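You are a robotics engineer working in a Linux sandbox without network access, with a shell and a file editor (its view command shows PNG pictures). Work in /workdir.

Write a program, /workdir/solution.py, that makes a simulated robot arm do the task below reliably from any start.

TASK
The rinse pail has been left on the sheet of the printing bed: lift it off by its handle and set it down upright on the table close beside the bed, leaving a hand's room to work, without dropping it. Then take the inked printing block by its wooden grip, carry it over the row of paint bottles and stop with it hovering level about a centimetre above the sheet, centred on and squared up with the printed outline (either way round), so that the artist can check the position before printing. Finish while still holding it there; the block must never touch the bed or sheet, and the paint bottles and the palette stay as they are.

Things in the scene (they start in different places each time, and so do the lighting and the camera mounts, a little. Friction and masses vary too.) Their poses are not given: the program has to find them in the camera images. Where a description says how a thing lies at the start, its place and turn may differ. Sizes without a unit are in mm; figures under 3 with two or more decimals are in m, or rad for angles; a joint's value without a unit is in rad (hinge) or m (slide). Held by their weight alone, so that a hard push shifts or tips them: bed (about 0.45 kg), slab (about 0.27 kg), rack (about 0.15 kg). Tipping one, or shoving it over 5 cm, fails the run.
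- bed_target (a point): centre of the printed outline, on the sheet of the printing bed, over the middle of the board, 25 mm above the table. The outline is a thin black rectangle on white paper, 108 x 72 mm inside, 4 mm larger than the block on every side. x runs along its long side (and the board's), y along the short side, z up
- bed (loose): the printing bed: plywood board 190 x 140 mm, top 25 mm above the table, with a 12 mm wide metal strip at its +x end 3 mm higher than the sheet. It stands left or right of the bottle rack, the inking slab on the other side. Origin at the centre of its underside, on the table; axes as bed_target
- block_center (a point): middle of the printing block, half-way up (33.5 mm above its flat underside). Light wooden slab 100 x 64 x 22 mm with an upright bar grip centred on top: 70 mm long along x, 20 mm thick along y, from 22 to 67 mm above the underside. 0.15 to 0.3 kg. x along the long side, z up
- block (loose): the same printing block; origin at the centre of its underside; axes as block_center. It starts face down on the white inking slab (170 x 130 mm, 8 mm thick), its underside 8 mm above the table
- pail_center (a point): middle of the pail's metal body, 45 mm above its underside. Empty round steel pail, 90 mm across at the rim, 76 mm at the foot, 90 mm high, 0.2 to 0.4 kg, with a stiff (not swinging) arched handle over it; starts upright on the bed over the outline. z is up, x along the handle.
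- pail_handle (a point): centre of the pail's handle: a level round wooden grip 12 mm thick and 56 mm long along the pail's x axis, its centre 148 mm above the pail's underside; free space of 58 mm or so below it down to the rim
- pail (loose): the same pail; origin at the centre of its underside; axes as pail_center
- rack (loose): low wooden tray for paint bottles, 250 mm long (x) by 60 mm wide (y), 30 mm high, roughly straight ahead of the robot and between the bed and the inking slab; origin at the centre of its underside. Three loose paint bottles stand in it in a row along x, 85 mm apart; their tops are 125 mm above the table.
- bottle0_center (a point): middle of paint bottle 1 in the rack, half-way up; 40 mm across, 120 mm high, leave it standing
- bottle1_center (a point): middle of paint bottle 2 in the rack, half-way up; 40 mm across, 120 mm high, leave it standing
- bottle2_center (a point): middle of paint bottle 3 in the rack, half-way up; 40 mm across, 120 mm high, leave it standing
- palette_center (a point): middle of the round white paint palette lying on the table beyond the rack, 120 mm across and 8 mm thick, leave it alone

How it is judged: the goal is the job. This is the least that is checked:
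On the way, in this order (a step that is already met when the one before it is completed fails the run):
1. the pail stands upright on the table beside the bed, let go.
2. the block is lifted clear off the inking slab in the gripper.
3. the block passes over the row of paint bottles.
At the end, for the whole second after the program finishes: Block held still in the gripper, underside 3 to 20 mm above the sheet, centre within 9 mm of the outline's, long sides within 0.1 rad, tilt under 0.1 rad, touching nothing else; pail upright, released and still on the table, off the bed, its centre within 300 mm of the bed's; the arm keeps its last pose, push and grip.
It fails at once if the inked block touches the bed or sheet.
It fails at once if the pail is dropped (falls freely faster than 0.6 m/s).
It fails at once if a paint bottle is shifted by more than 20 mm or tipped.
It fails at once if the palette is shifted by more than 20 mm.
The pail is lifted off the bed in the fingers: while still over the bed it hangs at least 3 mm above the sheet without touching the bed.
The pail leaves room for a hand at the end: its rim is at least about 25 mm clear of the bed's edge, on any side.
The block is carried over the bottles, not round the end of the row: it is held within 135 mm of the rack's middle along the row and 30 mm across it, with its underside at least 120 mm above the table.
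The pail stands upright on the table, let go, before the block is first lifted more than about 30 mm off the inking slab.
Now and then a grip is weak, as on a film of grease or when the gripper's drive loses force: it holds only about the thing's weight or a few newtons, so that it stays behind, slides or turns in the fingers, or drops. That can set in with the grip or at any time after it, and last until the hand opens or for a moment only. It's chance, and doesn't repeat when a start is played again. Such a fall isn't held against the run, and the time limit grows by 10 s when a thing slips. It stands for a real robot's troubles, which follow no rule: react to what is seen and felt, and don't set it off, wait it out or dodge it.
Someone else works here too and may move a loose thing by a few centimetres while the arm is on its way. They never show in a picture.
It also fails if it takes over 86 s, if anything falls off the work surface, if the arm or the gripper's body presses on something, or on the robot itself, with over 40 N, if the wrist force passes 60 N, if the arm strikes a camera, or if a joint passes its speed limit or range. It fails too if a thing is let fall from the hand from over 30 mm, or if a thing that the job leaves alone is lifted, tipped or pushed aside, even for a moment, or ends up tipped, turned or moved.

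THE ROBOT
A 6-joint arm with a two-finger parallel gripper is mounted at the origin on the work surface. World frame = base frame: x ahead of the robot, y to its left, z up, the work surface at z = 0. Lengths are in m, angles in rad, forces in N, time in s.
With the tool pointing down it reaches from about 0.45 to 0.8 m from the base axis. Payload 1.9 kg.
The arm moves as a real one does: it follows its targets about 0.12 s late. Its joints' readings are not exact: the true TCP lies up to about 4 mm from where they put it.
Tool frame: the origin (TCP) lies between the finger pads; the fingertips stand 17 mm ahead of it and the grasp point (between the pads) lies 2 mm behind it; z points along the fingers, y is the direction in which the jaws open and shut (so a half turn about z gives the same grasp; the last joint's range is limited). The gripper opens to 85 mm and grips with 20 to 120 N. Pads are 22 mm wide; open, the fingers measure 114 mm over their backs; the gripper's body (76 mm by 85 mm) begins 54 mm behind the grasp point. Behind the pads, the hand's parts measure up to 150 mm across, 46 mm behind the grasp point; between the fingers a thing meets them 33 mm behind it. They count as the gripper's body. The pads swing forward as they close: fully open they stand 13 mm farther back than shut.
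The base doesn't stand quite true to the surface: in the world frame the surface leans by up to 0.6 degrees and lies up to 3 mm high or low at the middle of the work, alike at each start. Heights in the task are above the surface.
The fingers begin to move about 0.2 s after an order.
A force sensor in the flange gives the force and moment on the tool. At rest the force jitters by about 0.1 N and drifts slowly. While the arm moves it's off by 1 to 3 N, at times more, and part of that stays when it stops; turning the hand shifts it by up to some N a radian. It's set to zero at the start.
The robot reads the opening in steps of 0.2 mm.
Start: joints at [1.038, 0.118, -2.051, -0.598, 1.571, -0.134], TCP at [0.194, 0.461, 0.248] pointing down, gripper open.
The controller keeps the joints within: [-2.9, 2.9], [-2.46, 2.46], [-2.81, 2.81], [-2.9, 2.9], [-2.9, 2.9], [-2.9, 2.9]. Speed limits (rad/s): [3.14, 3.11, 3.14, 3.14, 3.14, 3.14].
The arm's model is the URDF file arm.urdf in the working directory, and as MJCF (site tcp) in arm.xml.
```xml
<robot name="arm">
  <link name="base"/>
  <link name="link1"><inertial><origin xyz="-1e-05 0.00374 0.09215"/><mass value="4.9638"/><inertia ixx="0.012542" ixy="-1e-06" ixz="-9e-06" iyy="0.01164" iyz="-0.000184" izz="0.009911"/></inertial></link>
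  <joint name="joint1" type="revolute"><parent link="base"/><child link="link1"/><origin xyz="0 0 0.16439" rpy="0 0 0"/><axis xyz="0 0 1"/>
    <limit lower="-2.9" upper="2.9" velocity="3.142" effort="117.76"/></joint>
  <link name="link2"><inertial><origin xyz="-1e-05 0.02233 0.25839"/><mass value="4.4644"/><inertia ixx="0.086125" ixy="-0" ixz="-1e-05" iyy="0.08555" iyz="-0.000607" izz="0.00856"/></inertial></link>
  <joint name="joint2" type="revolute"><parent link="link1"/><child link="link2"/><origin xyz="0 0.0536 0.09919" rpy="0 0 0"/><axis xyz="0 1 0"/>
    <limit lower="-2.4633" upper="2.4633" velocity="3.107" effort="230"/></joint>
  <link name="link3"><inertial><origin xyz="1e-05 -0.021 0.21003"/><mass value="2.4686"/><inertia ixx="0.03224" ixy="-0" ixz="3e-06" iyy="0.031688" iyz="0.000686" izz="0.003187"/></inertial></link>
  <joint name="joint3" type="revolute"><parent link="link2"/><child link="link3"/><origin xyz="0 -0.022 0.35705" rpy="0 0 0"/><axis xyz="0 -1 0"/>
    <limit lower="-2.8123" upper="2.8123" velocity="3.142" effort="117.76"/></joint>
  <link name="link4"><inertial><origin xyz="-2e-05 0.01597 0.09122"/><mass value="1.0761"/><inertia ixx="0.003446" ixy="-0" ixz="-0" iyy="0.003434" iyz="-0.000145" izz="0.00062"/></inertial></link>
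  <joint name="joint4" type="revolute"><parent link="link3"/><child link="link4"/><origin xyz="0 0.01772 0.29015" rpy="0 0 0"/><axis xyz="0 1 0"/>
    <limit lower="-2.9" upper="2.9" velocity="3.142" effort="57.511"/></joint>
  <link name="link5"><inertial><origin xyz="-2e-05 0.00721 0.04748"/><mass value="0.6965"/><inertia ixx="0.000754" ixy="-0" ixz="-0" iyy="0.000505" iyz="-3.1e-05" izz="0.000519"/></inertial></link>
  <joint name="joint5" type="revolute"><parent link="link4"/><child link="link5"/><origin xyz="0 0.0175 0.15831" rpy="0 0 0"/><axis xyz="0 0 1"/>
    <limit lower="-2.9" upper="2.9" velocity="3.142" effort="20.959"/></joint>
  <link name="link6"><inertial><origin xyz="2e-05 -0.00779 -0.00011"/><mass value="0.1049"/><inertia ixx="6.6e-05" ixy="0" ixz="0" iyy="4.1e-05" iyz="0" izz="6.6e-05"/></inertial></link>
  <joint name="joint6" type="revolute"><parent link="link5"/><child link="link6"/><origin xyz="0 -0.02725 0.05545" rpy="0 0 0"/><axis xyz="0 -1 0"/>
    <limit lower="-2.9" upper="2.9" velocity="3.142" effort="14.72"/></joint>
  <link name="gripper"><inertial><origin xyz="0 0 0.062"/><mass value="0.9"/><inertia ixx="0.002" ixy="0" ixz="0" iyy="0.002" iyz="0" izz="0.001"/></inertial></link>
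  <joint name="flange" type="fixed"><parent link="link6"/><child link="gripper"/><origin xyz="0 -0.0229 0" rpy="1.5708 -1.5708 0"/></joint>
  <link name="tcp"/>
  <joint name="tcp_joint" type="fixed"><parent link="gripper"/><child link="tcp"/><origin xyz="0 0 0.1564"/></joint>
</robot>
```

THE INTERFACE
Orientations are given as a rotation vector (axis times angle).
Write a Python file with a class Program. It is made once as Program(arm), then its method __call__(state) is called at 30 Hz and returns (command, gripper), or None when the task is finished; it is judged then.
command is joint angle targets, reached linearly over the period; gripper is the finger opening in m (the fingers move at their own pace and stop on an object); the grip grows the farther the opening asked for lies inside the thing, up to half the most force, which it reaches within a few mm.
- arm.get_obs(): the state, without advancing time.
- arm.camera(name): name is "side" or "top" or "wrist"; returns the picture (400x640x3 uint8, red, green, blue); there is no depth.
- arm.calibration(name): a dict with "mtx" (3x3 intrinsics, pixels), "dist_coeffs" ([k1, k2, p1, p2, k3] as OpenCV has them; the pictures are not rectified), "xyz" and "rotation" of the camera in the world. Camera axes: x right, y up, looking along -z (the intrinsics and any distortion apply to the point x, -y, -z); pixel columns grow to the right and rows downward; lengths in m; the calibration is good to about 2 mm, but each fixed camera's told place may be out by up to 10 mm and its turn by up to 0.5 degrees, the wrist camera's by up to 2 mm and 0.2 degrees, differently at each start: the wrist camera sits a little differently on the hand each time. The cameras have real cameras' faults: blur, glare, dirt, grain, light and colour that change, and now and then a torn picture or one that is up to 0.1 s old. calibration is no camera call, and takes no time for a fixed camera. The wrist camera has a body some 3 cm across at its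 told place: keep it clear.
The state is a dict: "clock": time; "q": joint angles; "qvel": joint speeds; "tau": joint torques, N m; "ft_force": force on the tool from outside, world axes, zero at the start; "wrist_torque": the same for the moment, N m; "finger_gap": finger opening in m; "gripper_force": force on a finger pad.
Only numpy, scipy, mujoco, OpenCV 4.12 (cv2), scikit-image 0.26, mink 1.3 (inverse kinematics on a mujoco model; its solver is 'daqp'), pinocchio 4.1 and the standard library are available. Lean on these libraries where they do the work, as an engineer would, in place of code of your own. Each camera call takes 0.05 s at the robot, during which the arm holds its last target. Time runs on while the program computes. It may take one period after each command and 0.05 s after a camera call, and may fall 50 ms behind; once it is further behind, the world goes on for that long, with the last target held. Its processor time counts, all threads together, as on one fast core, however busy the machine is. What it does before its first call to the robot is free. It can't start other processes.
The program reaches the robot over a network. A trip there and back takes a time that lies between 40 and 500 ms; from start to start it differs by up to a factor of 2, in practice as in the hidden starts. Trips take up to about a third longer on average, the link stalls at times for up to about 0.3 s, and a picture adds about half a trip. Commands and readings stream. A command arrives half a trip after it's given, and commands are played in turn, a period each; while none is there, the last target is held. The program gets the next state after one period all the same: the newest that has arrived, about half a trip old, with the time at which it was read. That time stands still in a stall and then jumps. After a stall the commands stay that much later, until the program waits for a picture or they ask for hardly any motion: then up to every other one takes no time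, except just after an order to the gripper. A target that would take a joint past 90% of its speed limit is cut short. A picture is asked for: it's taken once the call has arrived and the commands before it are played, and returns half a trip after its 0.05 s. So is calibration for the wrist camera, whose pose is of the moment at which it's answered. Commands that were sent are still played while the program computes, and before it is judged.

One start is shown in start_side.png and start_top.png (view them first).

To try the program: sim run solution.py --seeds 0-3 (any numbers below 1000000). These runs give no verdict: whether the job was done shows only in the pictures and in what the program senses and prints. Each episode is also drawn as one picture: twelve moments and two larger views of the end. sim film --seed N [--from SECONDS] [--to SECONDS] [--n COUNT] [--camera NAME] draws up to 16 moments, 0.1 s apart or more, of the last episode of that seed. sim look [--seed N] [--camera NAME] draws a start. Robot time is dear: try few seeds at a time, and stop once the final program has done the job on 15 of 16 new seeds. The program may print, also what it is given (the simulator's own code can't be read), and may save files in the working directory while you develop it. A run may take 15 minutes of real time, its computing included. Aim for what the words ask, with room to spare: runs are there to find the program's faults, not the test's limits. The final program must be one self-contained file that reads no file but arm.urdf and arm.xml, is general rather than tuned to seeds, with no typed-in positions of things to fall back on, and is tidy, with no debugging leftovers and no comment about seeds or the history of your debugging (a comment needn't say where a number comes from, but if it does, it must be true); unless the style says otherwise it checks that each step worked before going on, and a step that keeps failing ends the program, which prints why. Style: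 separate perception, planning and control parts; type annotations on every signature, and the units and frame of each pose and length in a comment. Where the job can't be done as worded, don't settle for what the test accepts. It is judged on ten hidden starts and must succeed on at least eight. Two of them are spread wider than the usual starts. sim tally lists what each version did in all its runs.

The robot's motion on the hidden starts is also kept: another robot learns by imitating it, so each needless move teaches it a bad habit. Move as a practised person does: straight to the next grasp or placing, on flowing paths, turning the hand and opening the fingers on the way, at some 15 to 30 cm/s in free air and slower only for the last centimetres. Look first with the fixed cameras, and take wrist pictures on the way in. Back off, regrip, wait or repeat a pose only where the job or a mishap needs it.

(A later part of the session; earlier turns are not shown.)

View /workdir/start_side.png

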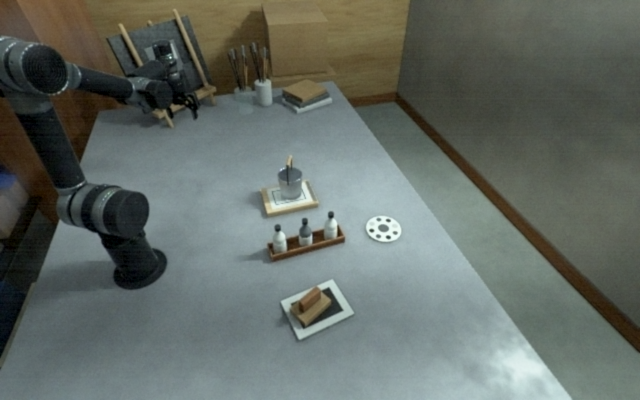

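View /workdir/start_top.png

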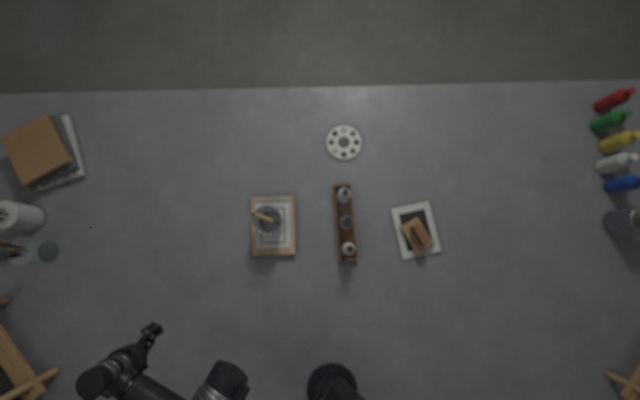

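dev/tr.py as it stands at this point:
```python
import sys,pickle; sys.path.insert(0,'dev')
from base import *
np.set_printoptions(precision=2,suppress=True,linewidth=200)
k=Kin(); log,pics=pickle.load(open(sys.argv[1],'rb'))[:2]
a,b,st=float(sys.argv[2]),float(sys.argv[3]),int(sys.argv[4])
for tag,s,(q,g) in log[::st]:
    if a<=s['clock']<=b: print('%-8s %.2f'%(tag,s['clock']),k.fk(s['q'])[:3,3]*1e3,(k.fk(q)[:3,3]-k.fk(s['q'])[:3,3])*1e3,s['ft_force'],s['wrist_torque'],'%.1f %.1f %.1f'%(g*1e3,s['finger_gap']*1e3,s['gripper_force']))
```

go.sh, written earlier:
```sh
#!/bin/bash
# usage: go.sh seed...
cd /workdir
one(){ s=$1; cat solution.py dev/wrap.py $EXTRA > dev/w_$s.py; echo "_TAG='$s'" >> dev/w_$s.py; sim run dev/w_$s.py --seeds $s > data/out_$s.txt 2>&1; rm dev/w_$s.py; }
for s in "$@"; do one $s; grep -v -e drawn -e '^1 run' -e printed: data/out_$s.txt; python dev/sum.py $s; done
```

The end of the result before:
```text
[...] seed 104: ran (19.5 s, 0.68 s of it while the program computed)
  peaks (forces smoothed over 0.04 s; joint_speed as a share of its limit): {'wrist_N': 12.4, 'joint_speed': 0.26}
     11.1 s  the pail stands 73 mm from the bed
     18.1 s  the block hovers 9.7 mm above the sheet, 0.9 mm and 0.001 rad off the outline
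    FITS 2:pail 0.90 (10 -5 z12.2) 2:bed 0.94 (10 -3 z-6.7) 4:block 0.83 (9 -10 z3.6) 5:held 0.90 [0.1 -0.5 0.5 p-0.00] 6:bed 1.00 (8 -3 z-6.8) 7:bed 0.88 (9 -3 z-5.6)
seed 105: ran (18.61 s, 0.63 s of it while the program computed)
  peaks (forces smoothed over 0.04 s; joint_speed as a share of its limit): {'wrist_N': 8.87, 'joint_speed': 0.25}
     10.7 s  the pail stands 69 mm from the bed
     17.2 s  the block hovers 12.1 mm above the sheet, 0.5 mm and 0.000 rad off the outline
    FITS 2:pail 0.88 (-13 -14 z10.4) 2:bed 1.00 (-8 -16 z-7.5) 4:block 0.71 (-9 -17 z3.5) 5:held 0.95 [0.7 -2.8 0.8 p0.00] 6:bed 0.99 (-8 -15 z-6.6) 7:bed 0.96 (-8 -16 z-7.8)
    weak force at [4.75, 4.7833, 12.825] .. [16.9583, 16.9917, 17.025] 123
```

```bash
cd /workdir; python dev/tr.py data/run_105.pkl 12.5 17.2 8 | awk '{print $1,$(NF-2),$(NF-1),$NF}' | tr '\n' ';'; echo; cp $(grep -o '/workdir/pics/film.*png' data/out_105.txt) pics/f105.png
cat > dev/touch.py <<'E'

_P2=Program
class Program(_P2):
    g=None
    def probe(s):
        r=s.robot; yield from r.wait(never,.6); z0=r.tool()[2,3]; f0=r.state['ft_force'][2]; H=[]
        for i in range(100):
            yield r.aim(raised(r.target,-.00025)); H.append((z0-r.tool()[2,3],r.state['ft_force'][2]-f0))
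            if H[-1][1]>3: break
        print('TRUE GAP mm',[round(1e3*h,1) for h,f in H if f>1.2][:3])
    def __call__(s,st):
        if s.g is None:
            r=super().__call__(st)
            if r is not None: return r
            s.g=s.probe()
        s.robot.state=st; return next(s.g,None)
E
EXTRA=dev/touch.py dev/go.sh 102 103 | grep -v FITS
```

View /workdir/pics/f105.png

```text
12.89 0.0 19.5 34.9;13.16 0.0 19.5 34.5;13.43 0.0 19.5 34.5;13.69 0.0 19.5 34.6;13.96 0.0 19.5 34.5;14.22 0.0 19.5 34.5;14.49 0.0 19.5 34.5;14.76 0.0 19.5 34.5;15.03 0.0 19.5 34.6;15.29 0.0 19.5 34.5;15.56 0.0 19.5 34.5;16.02 0.0 19.5 34.5;16.29 0.0 19.5 34.5;16.56 0.0 19.5 34.6;16.82 0.0 19.5 34.6;
seed 102: ran (20.32 s, 0.67 s of it while the program computed)
  peaks (forces smoothed over 0.04 s; joint_speed as a share of its limit): {'wrist_N': 19.06, 'joint_speed': 0.35}
     10.3 s  the pail stands 75 mm from the bed
     16.9 s  the block hovers 10.0 mm above the sheet, 1.4 mm and 0.003 rad off the outline
    TRUE GAP mm [np.float64(8.9), np.float64(9.0)]
seed 103: ran (23.07 s, 0.66 s of it while the program computed)
  peaks (forces smoothed over 0.04 s; joint_speed as a share of its limit): {'wrist_N': 10.97, 'joint_speed': 0.27}
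     12.4 s  the pail stands 71 mm from the bed
     19.4 s  the block hovers 11.0 mm above the sheet, 0.4 mm and 0.002 rad off the outline
    TRUE GAP mm [np.float64(10.1), np.float64(10.1)]
```

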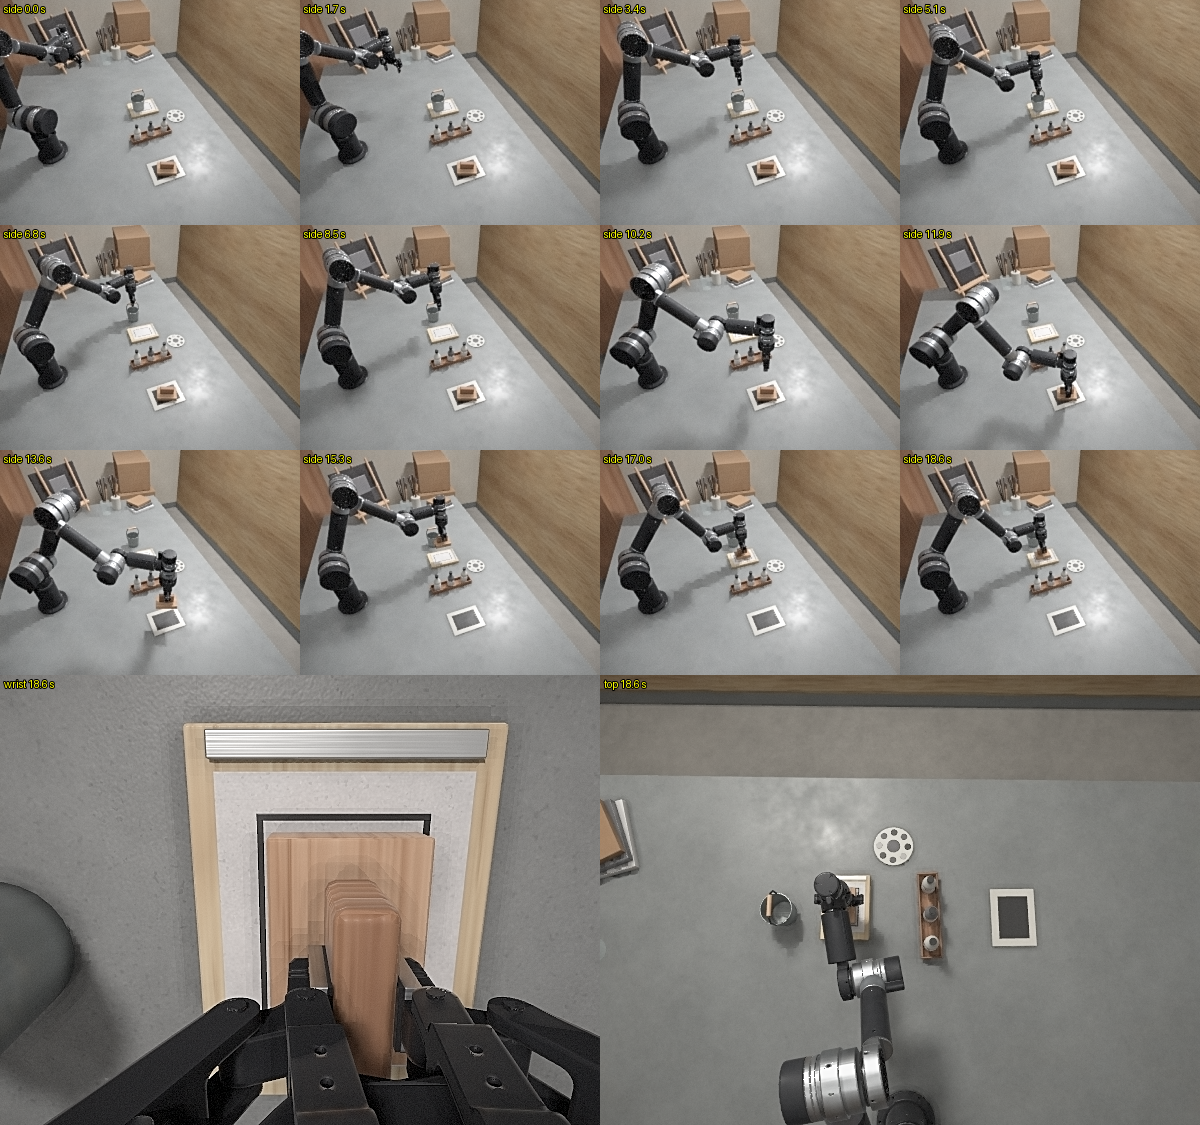

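```bash
cd /workdir; md5sum solution.py; sim run solution.py --seeds 2000-2007 | tee data/final_a.txt | grep -v -e drawn -e printed:
```

```text
8e23f3042b084f40f2e562c431118ab8  solution.py
seed 2000: ran (23.34 s, 0.7 s of it while the program computed)
  peaks (forces smoothed over 0.04 s; joint_speed as a share of its limit): {'wrist_N': 11.82, 'joint_speed': 0.32}
      7.0 s  the pail slipped in the fingers
     15.3 s  the pail stands 71 mm from the bed
     21.9 s  the block hovers 10.6 mm above the sheet, 1.9 mm and 0.001 rad off the outline
seed 2001: ran (19.4 s, 0.7 s of it while the program computed)
  peaks (forces smoothed over 0.04 s; joint_speed as a share of its limit): {'wrist_N': 8.78, 'joint_speed': 0.24}
     11.5 s  the pail stands 74 mm from the bed
     18.0 s  the block hovers 10.7 mm above the sheet, 0.3 mm and 0.001 rad off the outline
seed 2002: ran (19.52 s, 0.62 s of it while the program computed)
  peaks (forces smoothed over 0.04 s; joint_speed as a share of its limit): {'wrist_N': 9.78, 'joint_speed': 0.3}
     11.7 s  the pail stands 74 mm from the bed
     18.1 s  the block hovers 12.1 mm above the sheet, 0.9 mm and 0.000 rad off the outline
seed 2003: ran (23.27 s, 0.68 s of it while the program computed)
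  peaks (forces smoothed over 0.04 s; joint_speed as a share of its limit): {'wrist_N': 9.22, 'joint_speed': 0.34}
      7.0 s  the pail slipped in the fingers
     15.3 s  the pail stands 77 mm from the bed
     21.9 s  the block hovers 10.4 mm above the sheet, 0.5 mm and 0.001 rad off the outline
seed 2004: ran (20.01 s, 0.66 s of it while the program computed)
  peaks (forces smoothed over 0.04 s; joint_speed as a share of its limit): {'wrist_N': 10.97, 'joint_speed': 0.24}
     11.3 s  the pail stands 72 mm from the bed
     16.8 s  the block has slid 6 mm in the fingers
     18.6 s  the block hovers 10.3 mm above the sheet, 0.4 mm and 0.001 rad off the outline
seed 2005: ran (18.28 s, 0.58 s of it while the program computed)
  peaks (forces smoothed over 0.04 s; joint_speed as a share of its limit): {'wrist_N': 9.87, 'joint_speed': 0.31}
     10.3 s  the pail stands 73 mm from the bed
     16.9 s  the block hovers 10.8 mm above the sheet, 0.2 mm and 0.002 rad off the outline
seed 2006: ran (23.35 s, 0.75 s of it while the program computed)
  peaks (forces smoothed over 0.04 s; joint_speed as a share of its limit): {'wrist_N': 12.39, 'joint_speed': 0.3}
      6.8 s  the pail slipped in the fingers
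     15.3 s  the pail stands 73 mm from the bed
     21.9 s  the block hovers 10.6 mm above the sheet, 0.8 mm and 0.001 rad off the outline
seed 2007: ran (20.02 s, 0.61 s of it while the program computed)
  peaks (forces smoothed over 0.04 s; joint_speed as a share of its limit): {'wrist_N': 11.73, 'joint_speed': 0.36}
     11.9 s  the pail stands 77 mm from the bed
     18.6 s  the block hovers 10.7 mm above the sheet, 0.4 mm and 0.000 rad off the outline
8 run
```

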